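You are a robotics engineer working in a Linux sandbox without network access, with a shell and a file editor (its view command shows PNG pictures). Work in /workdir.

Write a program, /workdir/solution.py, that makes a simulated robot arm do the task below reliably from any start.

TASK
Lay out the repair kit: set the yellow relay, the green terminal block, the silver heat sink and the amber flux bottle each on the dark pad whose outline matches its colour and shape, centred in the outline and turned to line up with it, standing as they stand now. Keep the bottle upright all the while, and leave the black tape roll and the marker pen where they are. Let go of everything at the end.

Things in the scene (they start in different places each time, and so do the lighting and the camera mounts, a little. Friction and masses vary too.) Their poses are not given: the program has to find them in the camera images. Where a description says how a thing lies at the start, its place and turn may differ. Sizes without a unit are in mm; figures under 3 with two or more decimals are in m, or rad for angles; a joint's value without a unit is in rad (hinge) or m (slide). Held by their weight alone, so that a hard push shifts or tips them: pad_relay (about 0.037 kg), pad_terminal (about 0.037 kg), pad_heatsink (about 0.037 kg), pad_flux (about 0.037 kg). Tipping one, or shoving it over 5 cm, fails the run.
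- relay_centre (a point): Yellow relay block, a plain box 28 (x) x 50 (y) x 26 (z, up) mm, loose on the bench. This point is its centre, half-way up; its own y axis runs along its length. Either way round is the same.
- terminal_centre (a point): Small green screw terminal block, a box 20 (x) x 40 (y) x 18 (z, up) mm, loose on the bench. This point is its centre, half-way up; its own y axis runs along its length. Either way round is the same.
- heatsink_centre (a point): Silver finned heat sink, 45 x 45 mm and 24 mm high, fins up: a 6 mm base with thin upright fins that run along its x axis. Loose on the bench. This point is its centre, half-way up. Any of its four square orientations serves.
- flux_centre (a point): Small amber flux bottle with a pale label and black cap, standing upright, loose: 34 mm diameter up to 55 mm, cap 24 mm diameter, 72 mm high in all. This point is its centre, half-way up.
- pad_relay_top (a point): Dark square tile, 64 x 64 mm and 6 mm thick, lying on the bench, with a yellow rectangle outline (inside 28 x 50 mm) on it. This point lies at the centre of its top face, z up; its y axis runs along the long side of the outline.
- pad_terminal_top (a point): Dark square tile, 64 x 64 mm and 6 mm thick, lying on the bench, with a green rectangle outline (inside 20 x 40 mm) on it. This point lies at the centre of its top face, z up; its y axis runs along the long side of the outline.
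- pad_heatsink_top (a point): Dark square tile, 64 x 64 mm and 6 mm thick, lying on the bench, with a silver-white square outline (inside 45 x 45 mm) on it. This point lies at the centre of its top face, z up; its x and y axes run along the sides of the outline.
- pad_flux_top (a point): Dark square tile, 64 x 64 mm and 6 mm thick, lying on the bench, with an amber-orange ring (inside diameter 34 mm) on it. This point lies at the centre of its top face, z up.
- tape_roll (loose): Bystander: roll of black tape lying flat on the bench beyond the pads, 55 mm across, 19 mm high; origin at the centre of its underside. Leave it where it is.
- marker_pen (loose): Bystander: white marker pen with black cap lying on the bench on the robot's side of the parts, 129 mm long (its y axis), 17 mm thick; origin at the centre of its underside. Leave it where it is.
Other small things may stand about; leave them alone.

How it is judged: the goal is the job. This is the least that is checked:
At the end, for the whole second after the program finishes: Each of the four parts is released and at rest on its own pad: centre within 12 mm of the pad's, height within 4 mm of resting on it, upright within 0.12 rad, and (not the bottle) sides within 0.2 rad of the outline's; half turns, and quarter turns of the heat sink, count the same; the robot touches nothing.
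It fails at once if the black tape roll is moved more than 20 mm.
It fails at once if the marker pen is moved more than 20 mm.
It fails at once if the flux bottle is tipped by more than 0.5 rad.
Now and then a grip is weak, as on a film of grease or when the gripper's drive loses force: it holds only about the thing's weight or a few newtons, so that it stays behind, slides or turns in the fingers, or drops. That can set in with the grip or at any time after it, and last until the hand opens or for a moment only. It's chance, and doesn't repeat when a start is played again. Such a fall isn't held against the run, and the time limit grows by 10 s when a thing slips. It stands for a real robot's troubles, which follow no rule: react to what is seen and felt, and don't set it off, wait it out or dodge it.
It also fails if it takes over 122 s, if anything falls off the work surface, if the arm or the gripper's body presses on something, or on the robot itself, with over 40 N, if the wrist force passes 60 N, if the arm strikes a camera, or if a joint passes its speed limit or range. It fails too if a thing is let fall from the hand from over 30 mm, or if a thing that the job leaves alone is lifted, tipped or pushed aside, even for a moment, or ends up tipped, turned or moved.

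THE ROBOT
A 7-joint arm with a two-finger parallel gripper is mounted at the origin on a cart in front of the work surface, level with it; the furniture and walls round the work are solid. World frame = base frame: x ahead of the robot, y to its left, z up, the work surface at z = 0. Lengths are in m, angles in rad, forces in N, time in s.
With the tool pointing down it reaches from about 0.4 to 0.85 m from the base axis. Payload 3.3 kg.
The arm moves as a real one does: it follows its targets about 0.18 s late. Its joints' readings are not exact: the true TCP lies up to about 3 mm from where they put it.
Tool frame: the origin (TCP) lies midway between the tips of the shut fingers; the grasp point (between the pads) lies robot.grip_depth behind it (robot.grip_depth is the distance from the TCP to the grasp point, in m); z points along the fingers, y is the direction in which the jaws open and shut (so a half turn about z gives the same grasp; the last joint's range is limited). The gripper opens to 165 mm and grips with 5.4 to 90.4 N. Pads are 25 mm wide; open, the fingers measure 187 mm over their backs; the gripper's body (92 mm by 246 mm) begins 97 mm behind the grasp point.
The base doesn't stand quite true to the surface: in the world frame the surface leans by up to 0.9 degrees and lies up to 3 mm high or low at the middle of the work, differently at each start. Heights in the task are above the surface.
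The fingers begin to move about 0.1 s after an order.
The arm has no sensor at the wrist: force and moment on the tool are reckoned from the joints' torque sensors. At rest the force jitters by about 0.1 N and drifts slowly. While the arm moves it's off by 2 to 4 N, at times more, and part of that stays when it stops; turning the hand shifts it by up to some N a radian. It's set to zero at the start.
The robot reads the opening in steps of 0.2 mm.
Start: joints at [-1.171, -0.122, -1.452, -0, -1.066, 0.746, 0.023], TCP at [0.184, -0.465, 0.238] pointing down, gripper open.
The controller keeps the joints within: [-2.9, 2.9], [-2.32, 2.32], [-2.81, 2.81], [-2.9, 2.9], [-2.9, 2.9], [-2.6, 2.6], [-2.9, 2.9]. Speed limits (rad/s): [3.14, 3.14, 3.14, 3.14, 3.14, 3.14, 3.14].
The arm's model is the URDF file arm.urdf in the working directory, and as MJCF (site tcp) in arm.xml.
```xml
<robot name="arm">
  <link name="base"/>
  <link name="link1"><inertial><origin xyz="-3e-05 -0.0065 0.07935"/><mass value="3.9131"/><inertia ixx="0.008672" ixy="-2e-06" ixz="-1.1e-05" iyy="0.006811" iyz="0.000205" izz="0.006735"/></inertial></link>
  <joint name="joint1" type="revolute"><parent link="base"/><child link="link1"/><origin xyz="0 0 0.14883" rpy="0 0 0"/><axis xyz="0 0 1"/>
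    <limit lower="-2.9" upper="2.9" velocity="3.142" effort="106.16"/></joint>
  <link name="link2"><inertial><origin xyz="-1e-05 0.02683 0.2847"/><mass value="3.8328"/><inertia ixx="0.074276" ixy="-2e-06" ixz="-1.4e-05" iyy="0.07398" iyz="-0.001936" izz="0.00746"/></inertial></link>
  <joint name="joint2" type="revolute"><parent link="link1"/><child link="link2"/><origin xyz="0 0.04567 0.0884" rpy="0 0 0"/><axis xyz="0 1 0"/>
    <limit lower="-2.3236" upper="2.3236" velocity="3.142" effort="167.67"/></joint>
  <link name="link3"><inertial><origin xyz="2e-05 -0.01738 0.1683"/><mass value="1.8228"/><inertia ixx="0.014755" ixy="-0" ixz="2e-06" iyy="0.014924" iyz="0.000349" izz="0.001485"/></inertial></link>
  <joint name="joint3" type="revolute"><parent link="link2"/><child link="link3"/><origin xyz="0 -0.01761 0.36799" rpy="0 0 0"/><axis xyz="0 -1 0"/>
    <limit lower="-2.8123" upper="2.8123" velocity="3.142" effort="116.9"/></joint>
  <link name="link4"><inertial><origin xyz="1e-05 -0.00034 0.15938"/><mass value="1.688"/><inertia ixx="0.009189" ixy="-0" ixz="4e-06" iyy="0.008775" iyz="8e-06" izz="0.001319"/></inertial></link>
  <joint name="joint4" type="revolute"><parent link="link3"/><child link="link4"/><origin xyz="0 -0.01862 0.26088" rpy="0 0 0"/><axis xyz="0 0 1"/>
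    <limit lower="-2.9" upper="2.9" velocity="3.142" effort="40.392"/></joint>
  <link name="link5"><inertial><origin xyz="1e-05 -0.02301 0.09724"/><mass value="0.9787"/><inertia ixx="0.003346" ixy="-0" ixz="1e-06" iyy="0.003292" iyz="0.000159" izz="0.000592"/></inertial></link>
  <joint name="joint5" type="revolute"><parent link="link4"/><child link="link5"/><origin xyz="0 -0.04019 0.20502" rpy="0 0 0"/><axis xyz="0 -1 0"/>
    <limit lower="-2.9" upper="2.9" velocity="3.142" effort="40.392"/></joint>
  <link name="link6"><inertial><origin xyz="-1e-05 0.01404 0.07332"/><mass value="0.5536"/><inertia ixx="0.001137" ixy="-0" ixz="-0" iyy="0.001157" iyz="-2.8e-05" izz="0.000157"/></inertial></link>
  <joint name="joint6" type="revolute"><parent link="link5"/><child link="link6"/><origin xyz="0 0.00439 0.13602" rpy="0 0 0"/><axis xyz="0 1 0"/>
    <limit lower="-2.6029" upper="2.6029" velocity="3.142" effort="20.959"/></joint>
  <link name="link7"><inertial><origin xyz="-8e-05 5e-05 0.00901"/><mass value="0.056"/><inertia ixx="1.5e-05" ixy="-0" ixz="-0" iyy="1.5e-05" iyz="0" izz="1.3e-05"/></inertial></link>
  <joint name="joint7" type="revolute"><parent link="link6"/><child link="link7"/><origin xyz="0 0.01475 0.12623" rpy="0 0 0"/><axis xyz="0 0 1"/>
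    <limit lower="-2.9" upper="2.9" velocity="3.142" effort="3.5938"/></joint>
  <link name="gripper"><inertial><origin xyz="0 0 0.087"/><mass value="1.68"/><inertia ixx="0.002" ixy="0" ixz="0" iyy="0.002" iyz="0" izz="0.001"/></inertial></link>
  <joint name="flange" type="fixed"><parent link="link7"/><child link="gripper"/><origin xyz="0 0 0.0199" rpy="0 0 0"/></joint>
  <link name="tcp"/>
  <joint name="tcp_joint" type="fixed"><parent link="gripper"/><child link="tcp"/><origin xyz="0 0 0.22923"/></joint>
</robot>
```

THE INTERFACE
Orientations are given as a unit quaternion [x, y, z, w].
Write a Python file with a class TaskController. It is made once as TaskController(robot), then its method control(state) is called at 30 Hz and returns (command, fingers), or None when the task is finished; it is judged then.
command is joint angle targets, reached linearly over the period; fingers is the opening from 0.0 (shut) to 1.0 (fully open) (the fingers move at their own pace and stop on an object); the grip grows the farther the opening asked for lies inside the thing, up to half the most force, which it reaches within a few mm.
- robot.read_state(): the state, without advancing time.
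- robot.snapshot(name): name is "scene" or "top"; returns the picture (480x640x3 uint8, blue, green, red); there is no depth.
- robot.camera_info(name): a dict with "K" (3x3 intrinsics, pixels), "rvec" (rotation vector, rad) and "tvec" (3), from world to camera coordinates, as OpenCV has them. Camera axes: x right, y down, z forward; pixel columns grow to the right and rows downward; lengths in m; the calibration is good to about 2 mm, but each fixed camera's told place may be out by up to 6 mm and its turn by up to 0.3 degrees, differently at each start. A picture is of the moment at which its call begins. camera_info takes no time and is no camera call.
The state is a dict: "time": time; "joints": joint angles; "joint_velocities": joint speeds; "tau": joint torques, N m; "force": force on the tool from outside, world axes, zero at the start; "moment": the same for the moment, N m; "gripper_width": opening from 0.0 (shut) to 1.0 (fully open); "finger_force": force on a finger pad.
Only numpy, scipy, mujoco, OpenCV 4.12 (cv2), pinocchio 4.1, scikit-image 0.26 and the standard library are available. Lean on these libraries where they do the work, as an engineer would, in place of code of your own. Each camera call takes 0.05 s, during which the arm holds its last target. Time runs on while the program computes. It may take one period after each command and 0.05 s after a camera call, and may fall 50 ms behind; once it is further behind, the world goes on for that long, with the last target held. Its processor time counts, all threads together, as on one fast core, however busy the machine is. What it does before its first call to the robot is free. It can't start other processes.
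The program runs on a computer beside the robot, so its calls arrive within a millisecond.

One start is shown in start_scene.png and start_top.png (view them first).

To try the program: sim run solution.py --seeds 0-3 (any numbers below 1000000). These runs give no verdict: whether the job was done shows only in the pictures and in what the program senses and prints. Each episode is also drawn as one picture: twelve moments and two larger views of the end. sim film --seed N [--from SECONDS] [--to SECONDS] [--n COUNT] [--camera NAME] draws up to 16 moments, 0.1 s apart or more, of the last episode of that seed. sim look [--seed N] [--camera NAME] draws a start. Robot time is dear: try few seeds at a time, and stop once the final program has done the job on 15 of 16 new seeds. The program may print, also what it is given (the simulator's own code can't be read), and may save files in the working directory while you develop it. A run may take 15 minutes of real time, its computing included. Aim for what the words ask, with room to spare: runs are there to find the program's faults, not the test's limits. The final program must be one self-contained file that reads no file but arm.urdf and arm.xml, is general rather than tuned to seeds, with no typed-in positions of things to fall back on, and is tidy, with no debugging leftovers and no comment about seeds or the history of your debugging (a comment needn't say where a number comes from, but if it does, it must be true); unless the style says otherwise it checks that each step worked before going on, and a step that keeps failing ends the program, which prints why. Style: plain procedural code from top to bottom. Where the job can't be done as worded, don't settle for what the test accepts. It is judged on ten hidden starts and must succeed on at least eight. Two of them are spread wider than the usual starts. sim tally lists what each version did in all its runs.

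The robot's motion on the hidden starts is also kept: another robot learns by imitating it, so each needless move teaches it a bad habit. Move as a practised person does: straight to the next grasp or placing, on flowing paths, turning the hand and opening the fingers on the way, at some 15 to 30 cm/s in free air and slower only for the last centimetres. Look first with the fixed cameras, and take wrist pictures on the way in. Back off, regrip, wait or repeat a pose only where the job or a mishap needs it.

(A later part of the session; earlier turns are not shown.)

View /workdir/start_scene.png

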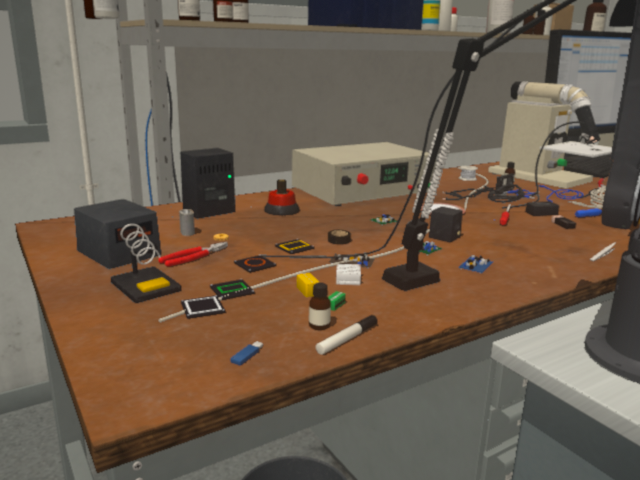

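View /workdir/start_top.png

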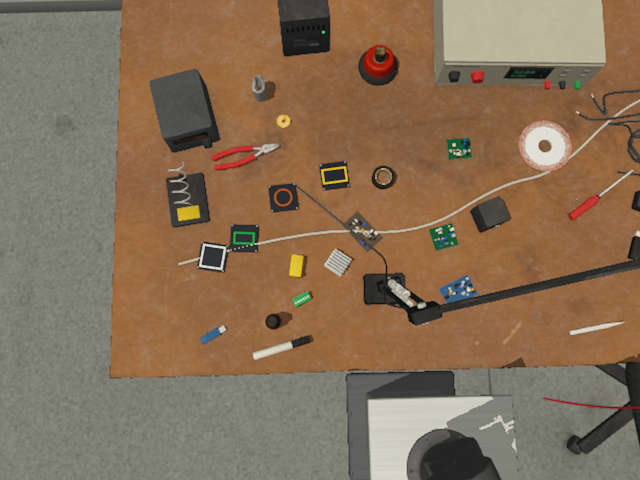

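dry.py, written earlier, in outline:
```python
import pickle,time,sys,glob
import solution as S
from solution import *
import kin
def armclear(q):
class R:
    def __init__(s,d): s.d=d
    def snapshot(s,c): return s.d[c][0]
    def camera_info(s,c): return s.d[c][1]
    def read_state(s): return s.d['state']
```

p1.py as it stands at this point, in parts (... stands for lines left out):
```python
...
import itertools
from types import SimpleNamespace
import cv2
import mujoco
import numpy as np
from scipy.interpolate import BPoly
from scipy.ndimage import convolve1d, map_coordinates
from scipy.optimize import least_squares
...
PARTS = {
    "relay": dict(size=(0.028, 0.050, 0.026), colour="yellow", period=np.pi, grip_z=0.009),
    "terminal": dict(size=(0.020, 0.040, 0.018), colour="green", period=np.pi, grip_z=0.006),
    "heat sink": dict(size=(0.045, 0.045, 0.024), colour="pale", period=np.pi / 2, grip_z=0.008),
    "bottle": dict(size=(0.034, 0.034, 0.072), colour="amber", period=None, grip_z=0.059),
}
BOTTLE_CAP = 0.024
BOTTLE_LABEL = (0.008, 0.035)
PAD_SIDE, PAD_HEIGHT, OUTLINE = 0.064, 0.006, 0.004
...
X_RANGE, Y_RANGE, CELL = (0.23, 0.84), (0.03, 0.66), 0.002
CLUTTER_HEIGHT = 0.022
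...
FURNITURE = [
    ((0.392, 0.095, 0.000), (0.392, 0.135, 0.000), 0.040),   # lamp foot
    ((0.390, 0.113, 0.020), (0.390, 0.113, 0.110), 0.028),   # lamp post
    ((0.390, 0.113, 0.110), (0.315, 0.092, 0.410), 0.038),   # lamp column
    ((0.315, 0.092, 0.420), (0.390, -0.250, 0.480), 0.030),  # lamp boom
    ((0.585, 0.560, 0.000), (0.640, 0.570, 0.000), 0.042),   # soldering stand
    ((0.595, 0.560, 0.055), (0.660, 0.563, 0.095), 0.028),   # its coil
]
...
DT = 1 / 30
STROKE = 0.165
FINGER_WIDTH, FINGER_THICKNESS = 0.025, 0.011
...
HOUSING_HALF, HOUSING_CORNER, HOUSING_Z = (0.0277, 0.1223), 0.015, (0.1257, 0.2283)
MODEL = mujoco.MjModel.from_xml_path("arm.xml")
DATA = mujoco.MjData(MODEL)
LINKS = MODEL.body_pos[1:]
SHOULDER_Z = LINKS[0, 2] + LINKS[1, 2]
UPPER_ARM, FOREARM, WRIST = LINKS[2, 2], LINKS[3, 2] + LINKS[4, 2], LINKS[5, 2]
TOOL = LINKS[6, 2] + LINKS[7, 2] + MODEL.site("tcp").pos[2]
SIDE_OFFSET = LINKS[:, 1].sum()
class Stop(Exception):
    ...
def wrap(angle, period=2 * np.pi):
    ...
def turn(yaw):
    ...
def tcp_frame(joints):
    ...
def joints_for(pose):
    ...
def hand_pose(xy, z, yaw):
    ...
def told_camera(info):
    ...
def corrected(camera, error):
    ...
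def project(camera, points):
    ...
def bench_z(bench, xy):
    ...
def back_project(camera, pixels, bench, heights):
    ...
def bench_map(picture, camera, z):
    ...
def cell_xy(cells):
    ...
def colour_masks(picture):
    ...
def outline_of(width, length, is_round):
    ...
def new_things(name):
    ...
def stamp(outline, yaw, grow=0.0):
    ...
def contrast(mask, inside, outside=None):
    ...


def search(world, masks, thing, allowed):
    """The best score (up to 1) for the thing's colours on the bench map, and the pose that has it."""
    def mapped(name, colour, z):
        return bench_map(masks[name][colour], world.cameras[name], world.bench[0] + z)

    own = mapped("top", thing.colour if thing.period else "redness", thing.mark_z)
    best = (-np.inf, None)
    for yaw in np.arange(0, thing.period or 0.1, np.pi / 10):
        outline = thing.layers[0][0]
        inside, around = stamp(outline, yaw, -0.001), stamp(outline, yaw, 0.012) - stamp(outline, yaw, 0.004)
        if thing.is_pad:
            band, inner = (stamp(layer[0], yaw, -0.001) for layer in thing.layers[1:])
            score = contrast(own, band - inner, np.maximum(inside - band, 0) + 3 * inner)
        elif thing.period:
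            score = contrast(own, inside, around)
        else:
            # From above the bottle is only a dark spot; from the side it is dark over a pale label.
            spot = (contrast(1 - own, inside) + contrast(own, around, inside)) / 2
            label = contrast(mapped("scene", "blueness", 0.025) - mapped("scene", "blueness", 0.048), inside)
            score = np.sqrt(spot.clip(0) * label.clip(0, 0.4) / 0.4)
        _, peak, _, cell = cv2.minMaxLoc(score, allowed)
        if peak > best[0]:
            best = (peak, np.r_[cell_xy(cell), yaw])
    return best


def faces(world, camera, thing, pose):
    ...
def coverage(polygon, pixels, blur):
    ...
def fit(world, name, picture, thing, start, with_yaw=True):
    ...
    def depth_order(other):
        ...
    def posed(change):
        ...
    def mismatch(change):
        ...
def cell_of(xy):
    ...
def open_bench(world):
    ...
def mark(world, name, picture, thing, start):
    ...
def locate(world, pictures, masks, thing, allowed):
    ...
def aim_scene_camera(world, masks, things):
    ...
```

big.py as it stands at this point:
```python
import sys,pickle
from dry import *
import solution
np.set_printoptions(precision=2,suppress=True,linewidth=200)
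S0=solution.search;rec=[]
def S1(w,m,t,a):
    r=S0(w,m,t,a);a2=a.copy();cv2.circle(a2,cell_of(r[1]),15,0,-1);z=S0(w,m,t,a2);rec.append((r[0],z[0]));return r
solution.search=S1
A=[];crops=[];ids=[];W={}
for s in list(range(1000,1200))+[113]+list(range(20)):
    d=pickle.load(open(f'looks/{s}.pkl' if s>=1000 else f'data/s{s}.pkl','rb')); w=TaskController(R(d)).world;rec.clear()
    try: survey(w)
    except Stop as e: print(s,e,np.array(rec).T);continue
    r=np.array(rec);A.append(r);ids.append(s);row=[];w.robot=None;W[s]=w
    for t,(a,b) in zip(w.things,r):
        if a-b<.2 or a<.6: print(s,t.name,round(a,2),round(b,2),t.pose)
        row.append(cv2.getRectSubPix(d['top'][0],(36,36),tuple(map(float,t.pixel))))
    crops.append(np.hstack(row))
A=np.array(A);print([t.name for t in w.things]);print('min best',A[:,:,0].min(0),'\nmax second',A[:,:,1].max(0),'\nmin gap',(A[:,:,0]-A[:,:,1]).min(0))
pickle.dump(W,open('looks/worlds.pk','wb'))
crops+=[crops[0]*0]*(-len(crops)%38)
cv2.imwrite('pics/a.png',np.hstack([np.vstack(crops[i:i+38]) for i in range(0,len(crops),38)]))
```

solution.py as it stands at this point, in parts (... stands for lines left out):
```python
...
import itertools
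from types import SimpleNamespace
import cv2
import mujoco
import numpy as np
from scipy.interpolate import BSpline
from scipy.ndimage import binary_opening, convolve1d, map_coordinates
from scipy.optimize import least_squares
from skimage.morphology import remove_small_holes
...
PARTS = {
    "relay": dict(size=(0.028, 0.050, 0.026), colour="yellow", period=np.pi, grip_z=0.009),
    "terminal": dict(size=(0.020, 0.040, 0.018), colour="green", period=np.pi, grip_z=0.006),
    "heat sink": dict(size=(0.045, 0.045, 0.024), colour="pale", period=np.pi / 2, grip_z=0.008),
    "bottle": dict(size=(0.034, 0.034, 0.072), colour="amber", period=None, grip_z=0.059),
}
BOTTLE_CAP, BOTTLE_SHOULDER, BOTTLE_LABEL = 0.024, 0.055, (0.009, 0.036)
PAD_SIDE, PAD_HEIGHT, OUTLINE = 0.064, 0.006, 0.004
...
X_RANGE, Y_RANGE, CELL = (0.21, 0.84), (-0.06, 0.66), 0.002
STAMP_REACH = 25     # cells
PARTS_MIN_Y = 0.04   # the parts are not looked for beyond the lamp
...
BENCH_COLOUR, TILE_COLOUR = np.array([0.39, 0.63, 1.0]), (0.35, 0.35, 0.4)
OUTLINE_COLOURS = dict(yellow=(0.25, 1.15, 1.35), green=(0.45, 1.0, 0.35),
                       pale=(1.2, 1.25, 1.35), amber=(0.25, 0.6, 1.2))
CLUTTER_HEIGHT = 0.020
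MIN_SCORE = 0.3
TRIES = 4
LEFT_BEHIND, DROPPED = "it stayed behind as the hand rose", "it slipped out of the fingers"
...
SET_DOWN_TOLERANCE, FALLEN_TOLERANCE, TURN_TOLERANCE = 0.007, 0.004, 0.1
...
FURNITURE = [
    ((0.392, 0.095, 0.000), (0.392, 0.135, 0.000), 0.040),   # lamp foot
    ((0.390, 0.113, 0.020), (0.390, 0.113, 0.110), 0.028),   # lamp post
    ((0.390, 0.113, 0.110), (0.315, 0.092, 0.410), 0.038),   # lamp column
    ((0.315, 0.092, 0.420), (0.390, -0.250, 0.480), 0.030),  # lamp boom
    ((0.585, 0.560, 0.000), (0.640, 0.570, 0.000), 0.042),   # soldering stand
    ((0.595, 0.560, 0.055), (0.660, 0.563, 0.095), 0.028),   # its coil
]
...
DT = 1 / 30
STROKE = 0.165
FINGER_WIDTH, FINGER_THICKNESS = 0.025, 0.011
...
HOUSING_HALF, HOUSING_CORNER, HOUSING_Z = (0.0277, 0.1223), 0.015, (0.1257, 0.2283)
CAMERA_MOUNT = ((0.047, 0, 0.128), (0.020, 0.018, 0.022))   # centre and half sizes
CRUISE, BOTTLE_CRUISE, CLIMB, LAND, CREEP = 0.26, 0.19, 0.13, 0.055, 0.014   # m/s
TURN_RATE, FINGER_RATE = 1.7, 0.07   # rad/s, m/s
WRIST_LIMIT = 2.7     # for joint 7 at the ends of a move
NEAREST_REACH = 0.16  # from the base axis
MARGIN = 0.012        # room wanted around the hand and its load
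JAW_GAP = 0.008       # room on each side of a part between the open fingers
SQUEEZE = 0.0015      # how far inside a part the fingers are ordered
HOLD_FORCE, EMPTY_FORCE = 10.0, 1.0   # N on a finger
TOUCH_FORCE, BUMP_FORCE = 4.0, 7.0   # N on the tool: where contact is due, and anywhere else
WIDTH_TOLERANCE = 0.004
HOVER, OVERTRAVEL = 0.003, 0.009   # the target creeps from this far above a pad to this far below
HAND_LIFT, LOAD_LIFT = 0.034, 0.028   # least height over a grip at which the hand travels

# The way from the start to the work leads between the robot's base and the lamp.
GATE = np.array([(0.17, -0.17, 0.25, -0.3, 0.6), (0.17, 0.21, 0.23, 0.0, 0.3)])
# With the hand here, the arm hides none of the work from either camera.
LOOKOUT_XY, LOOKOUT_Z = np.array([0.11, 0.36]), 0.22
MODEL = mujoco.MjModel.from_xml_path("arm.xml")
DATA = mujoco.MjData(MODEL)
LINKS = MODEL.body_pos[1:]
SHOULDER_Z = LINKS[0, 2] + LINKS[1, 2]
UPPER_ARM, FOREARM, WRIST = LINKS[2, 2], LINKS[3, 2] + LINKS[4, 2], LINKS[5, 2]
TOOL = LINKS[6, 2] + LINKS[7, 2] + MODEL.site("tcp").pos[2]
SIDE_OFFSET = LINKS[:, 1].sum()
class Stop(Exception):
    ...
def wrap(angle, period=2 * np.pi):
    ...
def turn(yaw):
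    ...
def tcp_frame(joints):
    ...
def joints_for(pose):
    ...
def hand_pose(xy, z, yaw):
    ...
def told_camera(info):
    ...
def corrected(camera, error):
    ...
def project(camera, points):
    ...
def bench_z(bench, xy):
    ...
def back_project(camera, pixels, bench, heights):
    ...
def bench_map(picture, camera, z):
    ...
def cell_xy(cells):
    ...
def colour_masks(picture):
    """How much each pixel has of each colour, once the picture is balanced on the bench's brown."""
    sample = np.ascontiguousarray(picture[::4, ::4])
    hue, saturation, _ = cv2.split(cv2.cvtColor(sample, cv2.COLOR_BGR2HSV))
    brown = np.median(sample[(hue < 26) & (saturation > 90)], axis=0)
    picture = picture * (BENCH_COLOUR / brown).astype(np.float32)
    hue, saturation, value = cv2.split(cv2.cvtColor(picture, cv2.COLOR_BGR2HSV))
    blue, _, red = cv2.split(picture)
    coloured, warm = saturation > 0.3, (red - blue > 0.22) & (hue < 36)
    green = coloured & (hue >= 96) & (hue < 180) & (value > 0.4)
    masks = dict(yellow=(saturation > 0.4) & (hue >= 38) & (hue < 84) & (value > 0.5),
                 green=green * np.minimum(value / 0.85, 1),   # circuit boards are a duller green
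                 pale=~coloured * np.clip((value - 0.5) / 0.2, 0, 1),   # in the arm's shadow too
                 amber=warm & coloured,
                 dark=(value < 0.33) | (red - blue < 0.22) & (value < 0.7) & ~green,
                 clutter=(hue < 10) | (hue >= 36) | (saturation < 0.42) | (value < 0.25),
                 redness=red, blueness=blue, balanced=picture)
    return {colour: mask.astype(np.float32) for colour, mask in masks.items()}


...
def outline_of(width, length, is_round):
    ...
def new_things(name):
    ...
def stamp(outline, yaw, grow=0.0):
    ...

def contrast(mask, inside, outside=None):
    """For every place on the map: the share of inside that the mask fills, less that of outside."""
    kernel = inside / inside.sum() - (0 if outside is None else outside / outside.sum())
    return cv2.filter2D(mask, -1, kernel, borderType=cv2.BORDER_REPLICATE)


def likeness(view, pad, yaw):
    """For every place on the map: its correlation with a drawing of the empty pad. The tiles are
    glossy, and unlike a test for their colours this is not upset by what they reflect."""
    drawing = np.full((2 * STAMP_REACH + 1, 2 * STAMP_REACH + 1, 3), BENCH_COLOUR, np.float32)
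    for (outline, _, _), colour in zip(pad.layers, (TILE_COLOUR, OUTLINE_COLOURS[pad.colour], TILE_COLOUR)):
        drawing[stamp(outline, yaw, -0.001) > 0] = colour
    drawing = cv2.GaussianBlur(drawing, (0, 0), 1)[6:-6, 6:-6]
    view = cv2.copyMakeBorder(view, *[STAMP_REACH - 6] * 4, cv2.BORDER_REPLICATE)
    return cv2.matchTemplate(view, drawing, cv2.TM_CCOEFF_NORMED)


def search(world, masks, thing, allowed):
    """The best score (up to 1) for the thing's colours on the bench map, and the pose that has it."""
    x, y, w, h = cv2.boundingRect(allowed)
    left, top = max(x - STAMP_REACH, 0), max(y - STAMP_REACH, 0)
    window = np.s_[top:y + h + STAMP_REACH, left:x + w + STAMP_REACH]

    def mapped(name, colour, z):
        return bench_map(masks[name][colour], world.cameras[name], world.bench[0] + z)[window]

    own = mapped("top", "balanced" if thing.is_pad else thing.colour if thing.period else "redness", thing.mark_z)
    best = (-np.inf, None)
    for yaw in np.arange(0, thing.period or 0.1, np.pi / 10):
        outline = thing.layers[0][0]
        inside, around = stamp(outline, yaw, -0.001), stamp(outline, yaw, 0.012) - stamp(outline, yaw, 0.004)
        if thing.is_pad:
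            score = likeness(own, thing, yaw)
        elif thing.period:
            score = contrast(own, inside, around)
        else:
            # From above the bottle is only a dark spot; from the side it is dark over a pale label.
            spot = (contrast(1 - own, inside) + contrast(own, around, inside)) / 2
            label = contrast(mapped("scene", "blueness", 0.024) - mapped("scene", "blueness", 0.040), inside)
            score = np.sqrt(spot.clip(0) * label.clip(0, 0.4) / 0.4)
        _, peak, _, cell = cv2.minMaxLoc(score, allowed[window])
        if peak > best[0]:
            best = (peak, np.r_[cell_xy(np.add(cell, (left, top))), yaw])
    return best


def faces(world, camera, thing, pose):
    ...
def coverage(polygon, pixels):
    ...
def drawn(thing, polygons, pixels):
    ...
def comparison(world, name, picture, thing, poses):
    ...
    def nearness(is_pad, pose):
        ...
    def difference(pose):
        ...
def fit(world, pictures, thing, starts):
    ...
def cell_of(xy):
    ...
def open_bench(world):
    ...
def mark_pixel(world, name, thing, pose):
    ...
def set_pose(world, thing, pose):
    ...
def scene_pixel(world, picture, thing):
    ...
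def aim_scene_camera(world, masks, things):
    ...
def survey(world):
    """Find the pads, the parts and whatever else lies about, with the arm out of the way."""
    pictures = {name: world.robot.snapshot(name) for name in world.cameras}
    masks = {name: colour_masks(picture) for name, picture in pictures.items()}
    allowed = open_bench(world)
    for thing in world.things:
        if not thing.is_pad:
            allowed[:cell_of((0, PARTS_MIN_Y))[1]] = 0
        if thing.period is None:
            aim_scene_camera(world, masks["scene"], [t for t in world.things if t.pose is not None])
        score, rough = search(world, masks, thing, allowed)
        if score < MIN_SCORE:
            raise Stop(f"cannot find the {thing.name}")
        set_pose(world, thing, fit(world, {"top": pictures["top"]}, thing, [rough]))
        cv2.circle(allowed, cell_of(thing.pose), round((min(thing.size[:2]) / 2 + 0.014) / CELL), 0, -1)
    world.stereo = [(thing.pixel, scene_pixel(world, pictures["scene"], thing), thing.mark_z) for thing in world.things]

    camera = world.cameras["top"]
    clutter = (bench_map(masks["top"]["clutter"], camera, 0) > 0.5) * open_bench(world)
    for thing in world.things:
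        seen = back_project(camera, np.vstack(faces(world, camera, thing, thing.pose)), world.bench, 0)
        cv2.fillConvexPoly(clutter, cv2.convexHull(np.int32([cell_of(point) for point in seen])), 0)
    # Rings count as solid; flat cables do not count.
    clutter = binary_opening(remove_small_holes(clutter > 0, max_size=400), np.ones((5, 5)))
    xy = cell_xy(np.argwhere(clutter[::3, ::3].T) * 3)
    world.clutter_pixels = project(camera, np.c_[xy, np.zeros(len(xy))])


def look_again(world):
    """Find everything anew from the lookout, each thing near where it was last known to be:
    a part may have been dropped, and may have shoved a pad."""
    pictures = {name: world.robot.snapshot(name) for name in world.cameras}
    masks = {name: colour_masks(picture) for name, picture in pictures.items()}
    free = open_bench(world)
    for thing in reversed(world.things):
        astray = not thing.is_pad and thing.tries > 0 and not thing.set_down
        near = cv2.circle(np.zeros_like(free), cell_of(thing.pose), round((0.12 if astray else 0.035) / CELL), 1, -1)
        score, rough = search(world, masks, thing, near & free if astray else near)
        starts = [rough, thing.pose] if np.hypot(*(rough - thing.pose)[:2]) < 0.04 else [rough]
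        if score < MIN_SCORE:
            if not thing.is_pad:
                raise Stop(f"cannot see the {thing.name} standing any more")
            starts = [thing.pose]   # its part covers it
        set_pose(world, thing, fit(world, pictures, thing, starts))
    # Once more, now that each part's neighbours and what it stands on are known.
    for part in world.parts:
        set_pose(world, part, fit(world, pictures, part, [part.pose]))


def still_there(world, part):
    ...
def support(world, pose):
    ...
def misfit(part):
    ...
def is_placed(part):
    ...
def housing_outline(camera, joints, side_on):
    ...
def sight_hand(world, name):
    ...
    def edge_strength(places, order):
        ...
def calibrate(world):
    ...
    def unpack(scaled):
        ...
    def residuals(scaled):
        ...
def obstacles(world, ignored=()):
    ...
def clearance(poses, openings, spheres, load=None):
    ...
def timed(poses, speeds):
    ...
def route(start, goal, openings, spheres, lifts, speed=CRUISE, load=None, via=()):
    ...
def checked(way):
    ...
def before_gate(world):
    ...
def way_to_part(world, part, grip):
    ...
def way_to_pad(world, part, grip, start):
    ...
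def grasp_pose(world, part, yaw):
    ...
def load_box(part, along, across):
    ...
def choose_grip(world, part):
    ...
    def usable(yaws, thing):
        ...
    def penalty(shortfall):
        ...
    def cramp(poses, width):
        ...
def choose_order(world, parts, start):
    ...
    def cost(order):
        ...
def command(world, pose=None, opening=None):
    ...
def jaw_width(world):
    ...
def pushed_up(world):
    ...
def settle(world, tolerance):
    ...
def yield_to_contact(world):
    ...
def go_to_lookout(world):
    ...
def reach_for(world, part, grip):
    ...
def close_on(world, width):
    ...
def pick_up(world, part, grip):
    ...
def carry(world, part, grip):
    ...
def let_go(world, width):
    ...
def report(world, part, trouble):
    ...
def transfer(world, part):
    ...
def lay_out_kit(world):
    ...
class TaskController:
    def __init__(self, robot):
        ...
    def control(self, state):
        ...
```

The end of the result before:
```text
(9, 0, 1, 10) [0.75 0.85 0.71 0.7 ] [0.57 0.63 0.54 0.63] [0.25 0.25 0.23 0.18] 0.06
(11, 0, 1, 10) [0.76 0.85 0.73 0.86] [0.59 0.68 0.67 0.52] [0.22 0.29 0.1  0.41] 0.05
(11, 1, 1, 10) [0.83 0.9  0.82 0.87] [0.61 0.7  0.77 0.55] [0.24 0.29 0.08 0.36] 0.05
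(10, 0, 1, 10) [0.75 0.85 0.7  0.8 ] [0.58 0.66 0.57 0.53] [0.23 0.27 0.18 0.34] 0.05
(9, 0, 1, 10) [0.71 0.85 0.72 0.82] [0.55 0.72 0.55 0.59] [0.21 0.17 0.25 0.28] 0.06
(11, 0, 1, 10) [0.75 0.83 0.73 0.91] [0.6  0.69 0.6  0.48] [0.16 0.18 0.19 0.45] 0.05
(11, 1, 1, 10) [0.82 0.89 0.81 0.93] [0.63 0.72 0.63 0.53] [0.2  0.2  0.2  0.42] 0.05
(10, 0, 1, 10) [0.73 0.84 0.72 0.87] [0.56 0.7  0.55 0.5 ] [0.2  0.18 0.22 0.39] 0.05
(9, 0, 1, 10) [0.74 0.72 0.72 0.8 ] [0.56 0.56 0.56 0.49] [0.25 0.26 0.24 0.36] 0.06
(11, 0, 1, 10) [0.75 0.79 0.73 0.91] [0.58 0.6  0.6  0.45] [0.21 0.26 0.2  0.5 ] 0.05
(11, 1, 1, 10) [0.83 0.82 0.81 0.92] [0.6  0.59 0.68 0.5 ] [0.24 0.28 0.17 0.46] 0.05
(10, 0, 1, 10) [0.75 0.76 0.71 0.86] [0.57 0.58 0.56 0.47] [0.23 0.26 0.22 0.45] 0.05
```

```bash
cd /workdir && cp /tmp/solution_v9.py solution.py && python - <<'P'
s=open('solution.py').read()
def rep(a,b):
    global s
    assert s.count(a)==1,a
    s=s.replace(a,b)
rep('''BENCH_COLOUR = np.array([0.39, 0.63, 1.0])   # blue, green, red
CLUTTER_HEIGHT = 0.020
MIN_SCORE = 0.3
''','''# Colours are (blue, green, red) in a picture that is balanced on the bench.
BENCH_COLOUR, TILE_COLOUR = np.array([0.39, 0.63, 1.0]), (0.35, 0.35, 0.4)
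# Each outline's colour, and the mix of the three channels that brings it out.
OUTLINES = {
    "yellow": ((0.25, 1.15, 1.35), (-0.5, 1, 0)),
    "green": ((0.45, 1.0, 0.35), (0, 1, -0.6)),
    "pale": ((1.2, 1.25, 1.35), (1, 0.5, -0.5)),
    "amber": ((0.25, 0.6, 1.2), (0, -0.5, 1)),
}
CLUTTER_HEIGHT = 0.020
MIN_PART_SCORE, MIN_PAD_SCORE = 0.3, 0.62
''')
rep('''                 redness=red, blueness=blue)''','''                 redness=red, blueness=blue, balanced=picture)''')
rep('''def search(world, masks, thing, allowed):
    """The best score (up to 1) for the thing's colours on the bench map, and the pose that has it."""''','''def likeness(view, pad, yaw):
    """For every place on the map: its correlation with a drawing of the empty pad. The tiles are
    glossy, and unlike a test for their colours this is not upset by what they reflect."""
    colour, mix = OUTLINES[pad.colour]
    drawing = np.full((2 * STAMP_REACH + 1,) * 2, BENCH_COLOUR @ mix, np.float32)
    for (outline, _, _), paint in zip(pad.layers, (TILE_COLOUR, colour, TILE_COLOUR)):
        drawing[stamp(outline, yaw, -0.001) > 0] = np.dot(paint, mix)
    reach = round(PAD_SIDE / 2 / CELL)
    drawing = cv2.getRectSubPix(cv2.GaussianBlur(drawing, (0, 0), 1), (2 * reach + 1,) * 2, (STAMP_REACH,) * 2)
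    view = cv2.copyMakeBorder(view @ np.float32(mix), *[reach] * 4, cv2.BORDER_REPLICATE)
    return cv2.matchTemplate(view, drawing, cv2.TM_CCOEFF_NORMED)


def search(world, masks, thing, allowed):
    """The best score (up to 1) for the thing on the bench map, and the pose that has it."""''')
rep('''    own = mapped("top", thing.colour if thing.period else "redness", thing.mark_z)
    best = (-np.inf, None)
    for yaw in np.arange(0, thing.period or 0.1, np.pi / 10):''','''    own = mapped("top", "balanced" if thing.is_pad else thing.colour if thing.period else "redness", thing.mark_z)
    best = (-np.inf, None)
    for yaw in np.arange(0, thing.period or 0.1, np.pi / (20 if thing.is_pad else 10)):''')
rep('''            band, inner = (stamp(layer[0], yaw, -0.001) for layer in thing.layers[1:])
            score = contrast(own, band - inner, np.maximum(inside - band, 0) + 3 * inner)
''','''            score = likeness(own, thing, yaw)
''')
rep('''        if score < MIN_SCORE:
            raise Stop(f"cannot find the {thing.name}")''','''        if score < (MIN_PAD_SCORE if thing.is_pad else MIN_PART_SCORE):
            raise Stop(f"cannot find the {thing.name}")''')
rep('''        if score < MIN_SCORE:
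            if not thing.is_pad:
                raise Stop(f"cannot see the {thing.name} standing any more")
            starts = [thing.pose]   # its part covers it
''','''        if thing.is_pad and score < MIN_PAD_SCORE:
            starts = [thing.pose]   # its part covers it
        elif score < MIN_PART_SCORE:
            raise Stop(f"cannot see the {thing.name} standing any more")
''')
open('solution.py','w').write(s)
P
sed -i 's/if a-b<.2 or a<.6/if a-b<.14 or a<(.76 if t.is_pad else .55)/' big.py; time python big.py
python - <<'P'
import pickle,time,sys
from dry import *
import importlib.util
sp=importlib.util.spec_from_file_location('old','/tmp/solution_v9.py');old=importlib.util.module_from_spec(sp);sp.loader.exec_module(old)
d=pickle.load(open('data/s3.pkl','rb'))
for M in (old,S,old,S):
    w=M.TaskController(R(d)).world;t=time.process_time();M.survey(w);print(time.process_time()-t)
A=pickle.load(open('looks/worlds.pk','rb'));B=pickle.load(open('looks/worlds_old.pk','rb'))
for s in B:
    e=np.array([(np.hypot(*(a.pose-b.pose)[:2])*1e3,abs(wrap(a.pose[2]-b.pose[2],a.period or 1))) for a,b in zip(A[s].things,B[s].things)])
    if e[:,0].max()>1 or e[:,1].max()>.03: print(s,e.T.round(2))
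P
```

View /workdir/pics/a.png

```text
1160 bottle 0.72 0.59 [0.49 0.46 0.  ]
1165 bottle 0.7 0.57 [0.4  0.39 0.  ]
["relay's pad", "terminal's pad", "heat sink's pad", "bottle's pad", 'relay', 'terminal', 'heat sink', 'bottle']
min best [0.84 0.9  0.8  0.8  0.91 0.58 0.86 0.66] 
max second [0.55 0.67 0.57 0.5  0.59 0.15 0.47 0.65] 
min gap [0.33 0.27 0.33 0.36 0.34 0.5  0.41 0.13]
0.59911216
0.504242227
0.5873243330000002
0.5076656740000001
1177 [[0.0000e+00 1.0000e-02 1.6625e+02 1.0000e-02 0.0000e+00 0.0000e+00
  0.0000e+00 0.0000e+00]
 [0.0000e+00 0.0000e+00 2.5000e-01 0.0000e+00 0.0000e+00 0.0000e+00
  0.0000e+00 0.0000e+00]]
1189 [[  0.     0.     0.   239.41   0.     0.     0.   213.66]
 [  0.     0.     0.     0.54   0.     0.     0.     0.  ]]
1195 [[0.0000e+00 0.0000e+00 1.9249e+02 0.0000e+00 0.0000e+00 0.0000e+00
  9.0000e-02 0.0000e+00]
 [0.0000e+00 0.0000e+00 2.0000e-01 0.0000e+00 0.0000e+00 0.0000e+00
  0.0000e+00 0.0000e+00]]
113 [[0.000e+00 0.000e+00 4.971e+01 0.000e+00 0.000e+00 0.000e+00 0.000e+00
  0.000e+00]
 [0.000e+00 0.000e+00 2.000e-02 0.000e+00 0.000e+00 0.000e+00 0.000e+00
  0.000e+00]]

real	2m54.636s
user	2m51.401s
sys	0m2.394s
```

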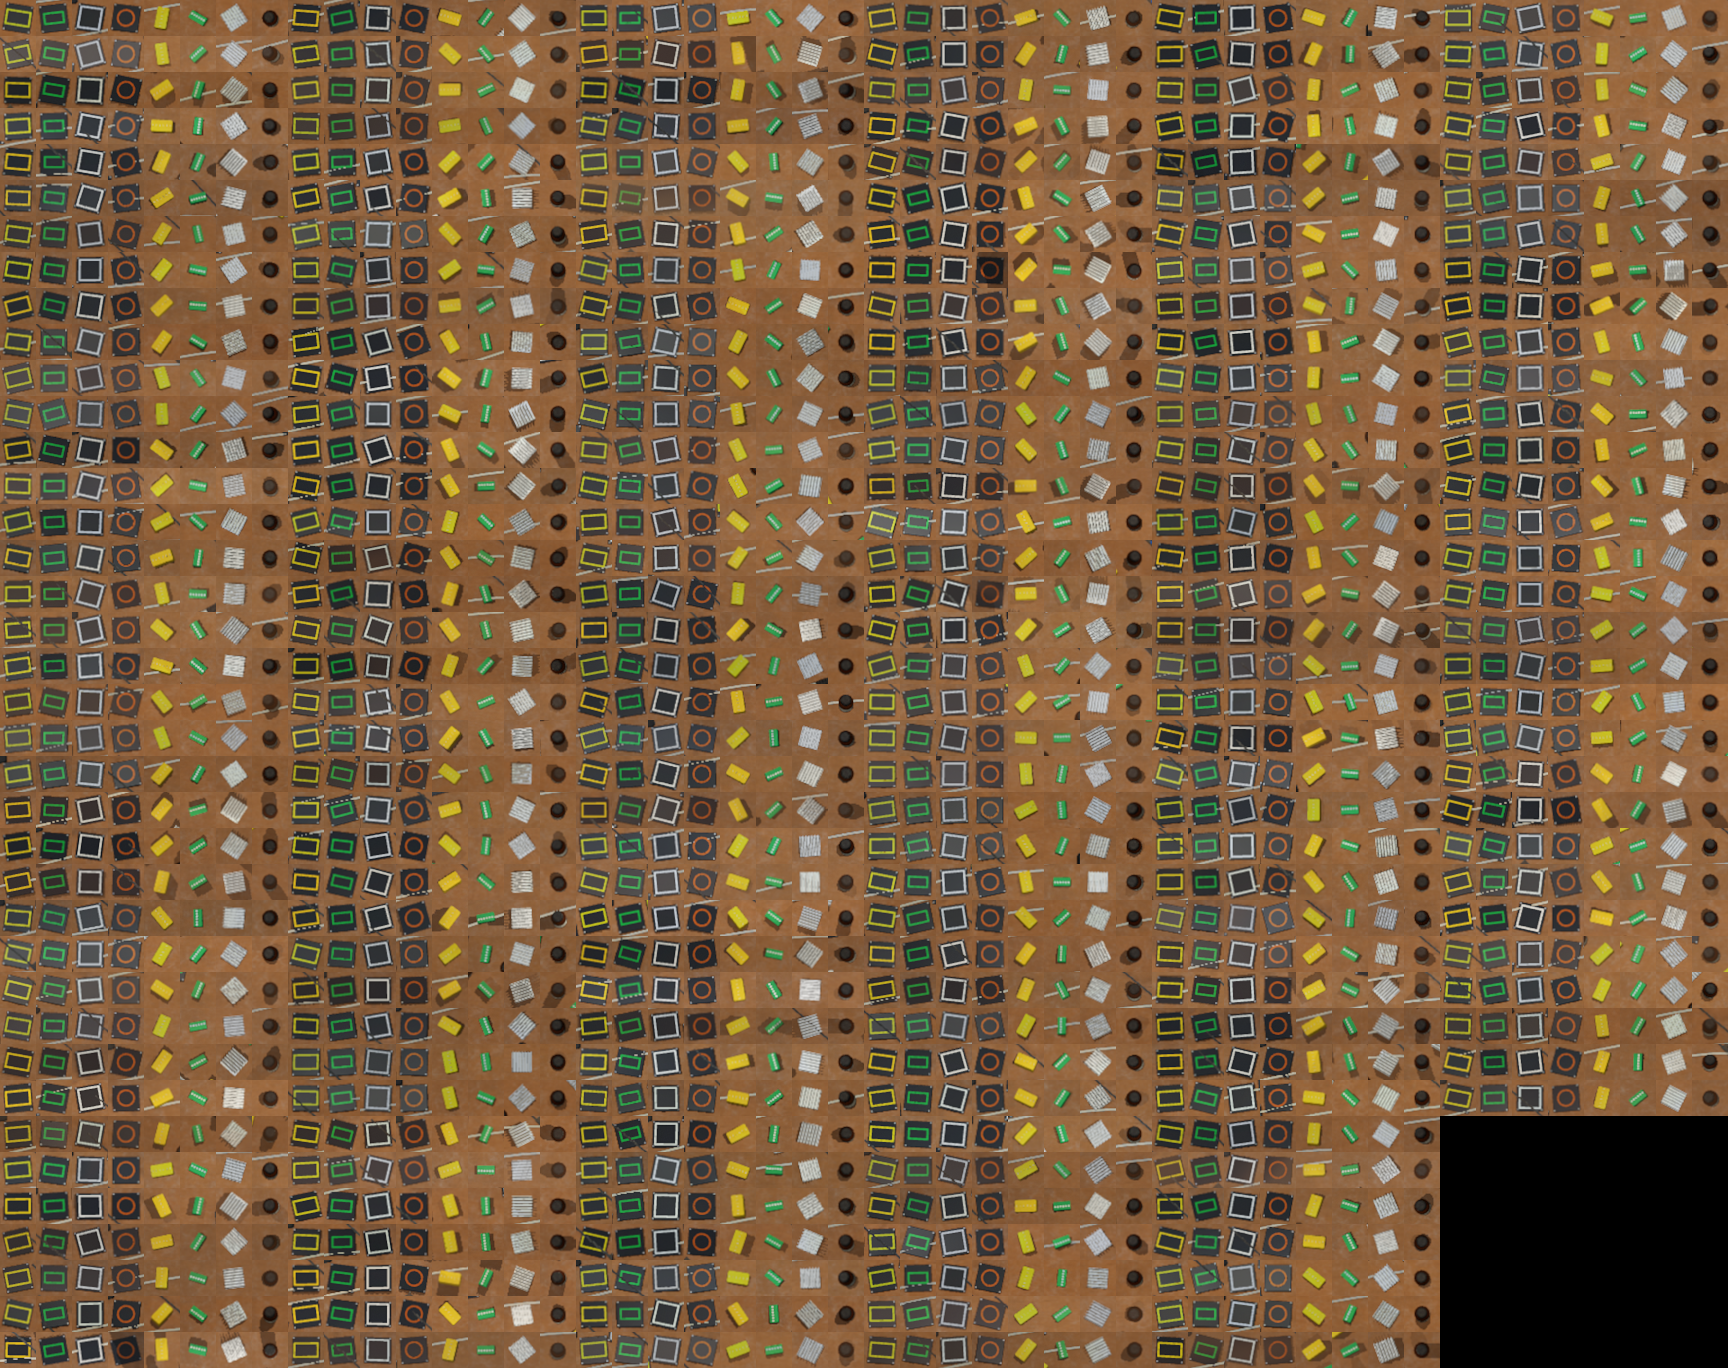

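```bash
cd /workdir && python relook2.py 0 1 2 3 4 5 6 7 8 9 10 11 12 13 14 104 111 2>&1 | cut -c1-210
cat > touch.py <<'P'
import pickle,numpy as np
from solution import *
D=[]
for s in list(range(15))+[104,111]:
    log,pics,w=pickle.load(open(f'data/run{s}.pk','rb'));r=[]
    for i in range(1,len(log)-1):
        if log[i][2]=='carry' and log[i+1][2]=='let_go':
            h=log[i][3];p=min(w.parts,key=lambda p:np.hypot(*(p.pad.pose[:2]-h[:2])))
            if np.hypot(*(p.pad.pose[:2]-h[:2]))<.01:
                nom=bench_z(w.bench,h[:2])+PAD_HEIGHT+p.grip_z;r.append((p.name[:3],round((h[2]-nom)*1e3,1),round((log[i-1][3][2]-nom)*1e3,1)))
    print(s,[(a,float(b),float(c)) for a,b,c in r])
P
python touch.py
cat > plan200.py <<'P'
import pickle,re
from dry import *
from multiprocessing import Pool
W=pickle.load(open('looks/worlds.pk','rb'))
def f(s):
    try: return s,plan(W[s])
    except Stop as e: return s,'STOP '+str(e)
with Pool(4) as p: Rr=p.map(f,list(W))
C=[]
for s,o in Rr:
    if 'STOP' in o: print(s,o);continue
    c=min(int(x) for m in re.findall(r' c(-?\d+),(-?\d+)',o) for x in m);a=int(re.search(r'arm(-?\d+)',o)[1]);C.append((c,a,float(re.search(r'qv([\d.]+)',o)[1]),int(re.search(r' T(\d+)',o)[1])))
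    if c<1 or a<15: print(s,o)
print(np.percentile(C,[0,5,50,100],axis=0))
P
python plan200.py
```

```bash
cd /workdir && cat > rival.py <<'P'
import pickle
from dry import *
import solution
from multiprocessing import Pool
def f(s):
    S0=search;rec=[]
    def S1(w,m,t,a):
        r=S0(w,m,t,a)
        if t.name=='bottle':
            a2=a.copy();cv2.circle(a2,cell_of(r[1]),15,0,-1);z=S0(w,m,t,a2);rec.append((r[0],z[0],*z[1][:2]))
        return r
    solution.search=S1
    survey(TaskController(R(pickle.load(open(f'looks/{s}.pkl','rb')))).world);return rec[0]
with Pool(4) as p: A=np.array(p.map(f,range(1000,1200)))
print(A[np.argsort(A[:,0]-A[:,1])[:25]].round(2))
P
python rival.py
```

```text
bot 0.81 [-118.    5.] hea 0.80  ter 0.66  rel 0.94  botP 0.89  heaP 0.52  terP 0.95  relP 0.92  | 0 14 [145.4  76.1   1.2 115.5] 0.65s
bot 0.73 [ 1. -9.] hea 0.80  ter 0.65  rel 0.92  botP 0.73  heaP 0.52  terP 0.68  relP 0.36  | 0 29 [1.  1.5 1.3 2.2] 0.97s
bot 0.72 [ 3. -1.] hea 0.88  ter 0.69  rel 0.80  botP 0.66  heaP 0.28  terP 0.70  relP 0.41  | 1 25 [3.8 1.  3.  2.7] 0.79s
bot 0.73 [5. 5.] hea 0.80  ter 0.66  rel 0.92  botP 0.67  heaP 0.40  terP 0.68  relP 0.37  | 2 24 [0.5 1.  1.1 4.4] 1.13s
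bot 0.71 [  5. -19.] hea 0.80  ter 0.66  rel 0.92  botP 0.60  heaP 0.40  terP 0.68  relP 0.37  | 2 30 [0.6 1.  1.1 4.1] 1.42s
bot 0.71 [  5. -19.] hea 0.80  ter 0.66  rel 0.93  botP 0.60  heaP 0.40  terP 0.68  relP 0.37  | 2 35 [0.8 1.  1.1 4.1] 1.39s
bot 0.71 [  5. -19.] hea 0.80  ter 0.66  rel 0.93  botP 0.60  heaP 0.40  terP 0.68  relP 0.37  | 2 39 [0.8 1.  1.1 4.1] 1.38s
bot 0.74 [-1.  3.] hea 0.81  ter 0.68  rel 0.84  botP 0.71  heaP 0.27  terP 0.73  relP 0.43  | 3 22 [1.6 1.3 0.2 1.9] 0.90s
bot 0.73 [3. 0.] hea 0.89  ter 0.66  rel 0.85  botP 0.76  heaP 0.27  terP 0.73  relP 0.39  | 4 25 [1.9 1.1 3.1 2. ] 0.97s
bot 0.76 [0. 5.] hea 0.87  ter 0.65  rel 0.83  botP 0.71  heaP 0.27  terP 0.74  relP 0.41  | 5 24 [2.  0.2 5.5 2.4] 0.61s
bot 0.76 [1. 5.] hea 0.88  ter 0.65  rel 0.82  botP 0.71  heaP 0.27  terP 0.74  relP 0.41  | 5 31 [2.  0.2 6.1 2.4] 0.72s
bot 0.76 [1. 5.] hea 0.87  ter 0.65  rel 0.82  botP 0.71  heaP 0.30  terP 0.74  relP 0.41  | 5 38 [2.  0.2 5.4 2.4] 0.79s
bot 0.70 [5. 3.] hea 0.74  ter 0.64  rel 0.90  botP 0.74  heaP 0.35  terP 0.67  relP 0.34  | 6 25 [1.4 0.6 2.5 4.6] 0.89s
bot 0.74 [ 3. -1.] hea 0.76  ter 0.63  rel 0.88  botP 0.71  heaP 0.44  terP 0.70  relP 0.43  | 7 25 [1.  0.9 1.9 1.7] 0.65s
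bot 0.84 [ -40. -305.] hea 1.00  ter 0.65  rel 0.98  botP 0.86  heaP 0.94  terP 0.68  relP 0.92  | 8 9 [ 98.7  24.6 397.  307.9] 0.87s
bot 0.83 [ -35. -263.] hea 0.77  ter 0.70  rel 0.83  botP 0.86  heaP 0.63  terP 0.72  relP 0.35  | 8 28 [  2.3   0.4   1.1 263.9] 1.61s
bot 0.75 [3. 1.] hea 0.77  ter 0.70  rel 0.83  botP 0.66  heaP 0.63  terP 0.72  relP 0.35  | 8 35 [2.3 0.6 1.8 1.3] 0.92s
bot 0.82 [-252.    8.] hea 0.92  ter 0.67  rel 0.95  botP 0.87  heaP 0.92  terP 0.95  relP 0.94  | 9 9 [ 94.6 265.6 231.7 247.9] 1.47s
bot 0.76 [ 1. -1.] hea 0.65  ter 0.51  rel 0.86  botP 0.67  heaP 0.64  terP 0.67  relP 0.35  | 9 31 [0.2 4.8 3.8 0.5] 0.93s
bot 0.68 [-29.  14.] hea 0.98  ter 0.64  rel 0.95  botP 0.83  heaP 0.89  terP 0.96  relP 0.94  | 10 11 [128.6 102.1 119.5  32.8] 0.81s
bot 0.68 [-30.  14.] hea 0.79  ter 0.63  rel 0.88  botP 0.83  heaP 0.33  terP 0.73  relP 0.38  | 10 24 [ 1.9 34.1  1.  32.8] 0.80s
bot 0.69 [ 4. -4.] hea 0.79  ter 0.69  rel 0.89  botP 0.76  heaP 0.33  terP 0.69  relP 0.38  | 10 35 [1.9 2.  1.  0.8] 0.87s
bot 0.76 [ 3. -8.] hea 0.79  ter 0.68  rel 0.93  botP 0.74  heaP 0.32  terP 0.67  relP 0.35  | 11 24 [3.1 2.3 1.9 2.9] 0.74s
bot 0.75 [ -2. -12.] hea 1.00  ter 0.64  rel 0.89  botP 0.64  heaP 0.94  terP 0.70  relP 0.34  | 12 17 [  1.1   1.4 217.1   9.1] 0.91s
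bot 0.75 [-1. -1.] hea 0.79  ter 0.65  rel 0.89  botP 0.69  heaP 0.38  terP 0.70  relP 0.34  | 12 29 [1.1 1.4 1.7 0.9] 0.66s
bot 0.75 [-285.  214.] hea 0.97  ter 0.64  rel 0.91  botP 0.91  heaP 0.92  terP 0.91  relP 0.40  | 13 16 [  0.9 145.2 233.3 356.4] 0.76s
bot 0.75 [-285.  213.] hea 0.74  ter 0.66  rel 0.91  botP 0.91  heaP 0.39  terP 0.91  relP 0.40  | 13 27 [  0.9 145.1   2.3 356.1] 0.85s
bot 0.75 [-285.  213.] hea 0.74  ter 0.68  rel 0.90  botP 0.91  heaP 0.39  terP 0.68  relP 0.40  | 13 37 [  0.9   1.1   2.3 355.8] 1.37s
bot 0.69 [ 3. -3.] hea 0.75  ter 0.68  rel 0.90  botP 0.75  heaP 0.39  terP 0.68  relP 0.40  | 13 46 [0.9 1.1 2.3 1. ] 0.87s
bot 0.73 [ 2. -7.] hea 0.72  ter 0.63  rel 0.92  botP 0.66  heaP 0.40  terP 0.75  relP 0.38  | 14 35 [2.5 1.7 1.5 0.9] 0.75s
bot 0.74 [3. 5.] hea 0.80  ter 0.65  rel 0.90  botP 0.63  heaP 0.47  terP 0.66  relP 0.33  | 104 25 [2.7 2.8 1.  2.5] 0.70s
bot 0.73 [2. 7.] hea 0.79  ter 0.71  rel 0.94  botP 0.69  heaP 0.41  terP 0.70  relP 0.31  | 111 26 [3.7 3.2 1.5 0.2] 1.01s
0 [('hea', -0.1, -3.3), ('rel', 0.2, -3.3), ('ter', -0.2, -2.9), ('bot', -0.3, -3.3)]
1 [('rel', 2.8, -0.3), ('bot', -0.2, -2.9), ('ter', 0.1, -3.4), ('hea', -1.1, -3.5)]
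2 [('rel', 0.6, -3.0), ('hea', -0.2, -3.1), ('bot', 1.0, -2.7), ('ter', 0.0, -2.9), ('bot', 0.5, -2.8)]
3 [('ter', 2.5, -1.4), ('rel', 1.4, -2.1), ('bot', 0.3, -2.3), ('hea', 1.3, -1.9)]
4 [('rel', 0.6, -2.5), ('hea', 1.1, -2.2), ('bot', -0.6, -3.9), ('ter', 0.3, -2.9)]
5 [('hea', 1.7, -1.1), ('rel', 2.1, -1.9), ('ter', 1.6, -1.8), ('bot', 0.0, -2.8), ('hea', 0.4, -2.4), ('hea', 0.4, -3.0)]
6 [('bot', 9.2, 3.1), ('rel', 0.1, -2.7), ('ter', 0.4, -3.3), ('hea', -4.7, -4.2)]
7 [('hea', 0.8, -3.3), ('rel', 0.6, -3.0), ('bot', 0.5, -3.1), ('ter', -0.4, -3.2)]
8 [('ter', 10.7, 12.7), ('rel', 16.5, 7.3), ('hea', 7.0, 1.5), ('ter', 0.3, -2.9), ('bot', 0.1, -3.0)]
9 [('rel', -0.8, -4.0), ('hea', 10.1, 1.7), ('bot', 6.8, 1.1), ('ter', 6.1, 7.5)]
10 [('hea', 11.9, 1.8), ('rel', 6.9, 1.4), ('ter', 0.1, -3.1), ('bot', 0.1, -3.1)]
11 [('bot', 8.8, 1.4), ('hea', 12.0, 1.8), ('ter', 7.7, 1.5), ('rel', 10.2, 3.8)]
12 [('ter', 10.2, 4.4), ('rel', 8.1, 2.5), ('hea', 6.9, -0.9), ('bot', -0.1, -2.9)]
13 [('rel', 0.2, -3.3), ('hea', 0.5, -3.3), ('ter', -0.2, -3.3), ('bot', -1.6, -4.8)]
14 [('rel', 0.6, -2.2), ('hea', 18.9, 20.3), ('hea', 3.6, -0.6), ('ter', 0.5, -2.6), ('bot', 0.7, -2.1)]
104 [('hea', 1.8, -1.5), ('bot', -0.2, -2.8), ('rel', 0.8, -2.2), ('ter', -0.2, -3.4)]
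111 [('bot', 0.9, -2.6), ('ter', -5.4, -7.9), ('hea', -0.2, -3.6), ('rel', 0.3, -3.3)]
[[ 3.  26.   1.5 15. ]
 [ 5.  37.   1.5 17. ]
 [ 5.  52.   1.7 18. ]
 [ 5.  81.   2.2 21. ]]
```

```text
[[0.72 0.59 0.49 0.15]
 [0.7  0.57 0.29 0.5 ]
 [0.76 0.61 0.29 0.5 ]
 [0.7  0.55 0.29 0.5 ]
 [0.77 0.62 0.29 0.5 ]
 [0.74 0.58 0.49 0.15]
 [0.71 0.56 0.84 0.52]
 [0.77 0.61 0.29 0.5 ]
 [0.8  0.64 0.29 0.49]
 [0.72 0.56 0.29 0.5 ]
 [0.73 0.57 0.29 0.5 ]
 [0.71 0.54 0.29 0.5 ]
 [0.66 0.5  0.84 0.52]
 [0.82 0.65 0.49 0.14]
 [0.79 0.62 0.29 0.5 ]
 [0.81 0.63 0.29 0.5 ]
 [0.78 0.61 0.49 0.15]
 [0.71 0.53 0.29 0.5 ]
 [0.71 0.53 0.29 0.5 ]
 [0.69 0.51 0.29 0.5 ]
 [0.73 0.55 0.29 0.5 ]
 [0.79 0.6  0.29 0.5 ]
 [0.72 0.53 0.29 0.5 ]
 [0.74 0.55 0.29 0.5 ]
 [0.77 0.58 0.84 0.52]]
```

```bash
cd /workdir && cp looks/worlds.pk looks/worlds_prev.pk && python - <<'P'
s=open('solution.py').read()
def rep(a,b):
    global s
    assert s.count(a)==1,a
    s=s.replace(a,b)
rep('redness=red, blueness=blue,','brightness=value, blueness=blue,')
rep('''thing.colour if thing.period else "redness", thing.mark_z)''','''thing.colour if thing.period else "brightness", thing.mark_z)''')
rep('HOVER, OVERTRAVEL = 0.003, 0.009','HOVER, OVERTRAVEL = 0.003, 0.007')
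open('solution.py','w').write(s)
P
awk 'length>120' solution.py; python rival.py | head -6; python big.py; python relook2.py 0 2 5 6 8 10 12 13 14 104 111 | cut -c1-32,95-200; python - <<'P'
import pickle
from dry import *
A=pickle.load(open('looks/worlds.pk','rb'));B=pickle.load(open('looks/worlds_prev.pk','rb'))
print(len(A),max(np.hypot(*(a.pose-b.pose)[:2]) for s in B for a,b in zip(A[s].things,B[s].things)))
P
```

```text
[[0.72 0.56 0.49 0.15]
 [0.71 0.56 0.84 0.52]
 [0.7  0.54 0.49 0.15]
 [0.66 0.5  0.84 0.52]
 [0.74 0.56 0.49 0.15]
 [0.77 0.58 0.84 0.52]
["relay's pad", "terminal's pad", "heat sink's pad", "bottle's pad", 'relay', 'terminal', 'heat sink', 'bottle']
min best [0.84 0.9  0.8  0.8  0.91 0.58 0.86 0.66] 
max second [0.55 0.67 0.57 0.5  0.59 0.15 0.47 0.62] 
min gap [0.33 0.27 0.33 0.36 0.34 0.5  0.41 0.16]
bot 0.81 [-118.    5.] hea 0.80 2  | 0 14 [145.4  76.1   1.2 115.5] 0.64s
bot 0.73 [ 1. -9.] hea 0.80  ter 0 29 [1.  1.5 1.3 2.2] 1.00s
bot 0.73 [5. 5.] hea 0.80  ter 0 24 [0.5 1.  1.1 4.4] 1.11s
bot 0.71 [  5. -19.] hea 0.80  t | 2 30 [0.6 1.  1.1 4.1] 1.44s
bot 0.71 [  5. -19.] hea 0.80  t | 2 35 [0.8 1.  1.1 4.1] 1.33s
bot 0.71 [  5. -19.] hea 0.80  t | 2 39 [0.8 1.  1.1 4.1] 1.38s
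bot 0.76 [0. 5.] hea 0.87  ter 0 24 [2.  0.2 5.5 2.4] 0.72s
bot 0.76 [1. 5.] hea 0.88  ter 0 31 [2.  0.2 6.1 2.4] 0.89s
bot 0.76 [1. 5.] hea 0.87  ter 0 38 [2.  0.2 5.4 2.4] 0.78s
bot 0.70 [5. 3.] hea 0.74  ter 0 25 [1.4 0.6 2.5 4.6] 1.00s
bot 0.84 [ -40. -305.] hea 1.00 2  | 8 9 [ 98.7  24.6 397.  307.9] 0.87s
bot 0.83 [ -35. -263.] hea 0.77 5  | 8 28 [  2.3   0.4   1.1 263.9] 1.76s
bot 0.75 [3. 1.] hea 0.77  ter 0 35 [2.3 0.6 1.8 1.3] 0.95s
bot 0.68 [-29.  14.] hea 0.98  t | 10 11 [128.6 102.1 119.5  32.8] 1.07s
bot 0.68 [-30.  14.] hea 0.79  t | 10 24 [ 1.9 34.1  1.  32.8] 0.90s
bot 0.69 [ 4. -4.] hea 0.79  ter 10 35 [1.9 2.  1.  0.8] 0.94s
bot 0.75 [ -2. -12.] hea 1.00  t | 12 17 [  1.1   1.4 217.1   9.1] 1.02s
bot 0.75 [-1. -1.] hea 0.79  ter 12 29 [1.1 1.4 1.7 0.9] 0.70s
bot 0.75 [-285.  214.] hea 0.97 0  | 13 16 [  0.9 145.2 233.3 356.4] 0.88s
bot 0.75 [-285.  213.] hea 0.74 0  | 13 27 [  0.9 145.1   2.3 356.1] 0.82s
bot 0.75 [-285.  213.] hea 0.74 0  | 13 37 [  0.9   1.1   2.3 355.8] 1.51s
bot 0.69 [ 3. -3.] hea 0.75  ter 13 46 [0.9 1.1 2.3 1. ] 0.99s
bot 0.73 [ 2. -5.] hea 0.72  ter 14 35 [2.5 1.7 1.5 0.9] 0.86s
bot 0.74 [3. 5.] hea 0.80  ter 004 25 [2.7 2.8 1.  2.5] 0.78s
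bot 0.73 [2. 7.] hea 0.79  ter 011 26 [3.7 3.2 1.5 0.2] 1.12s
221 0.0
```

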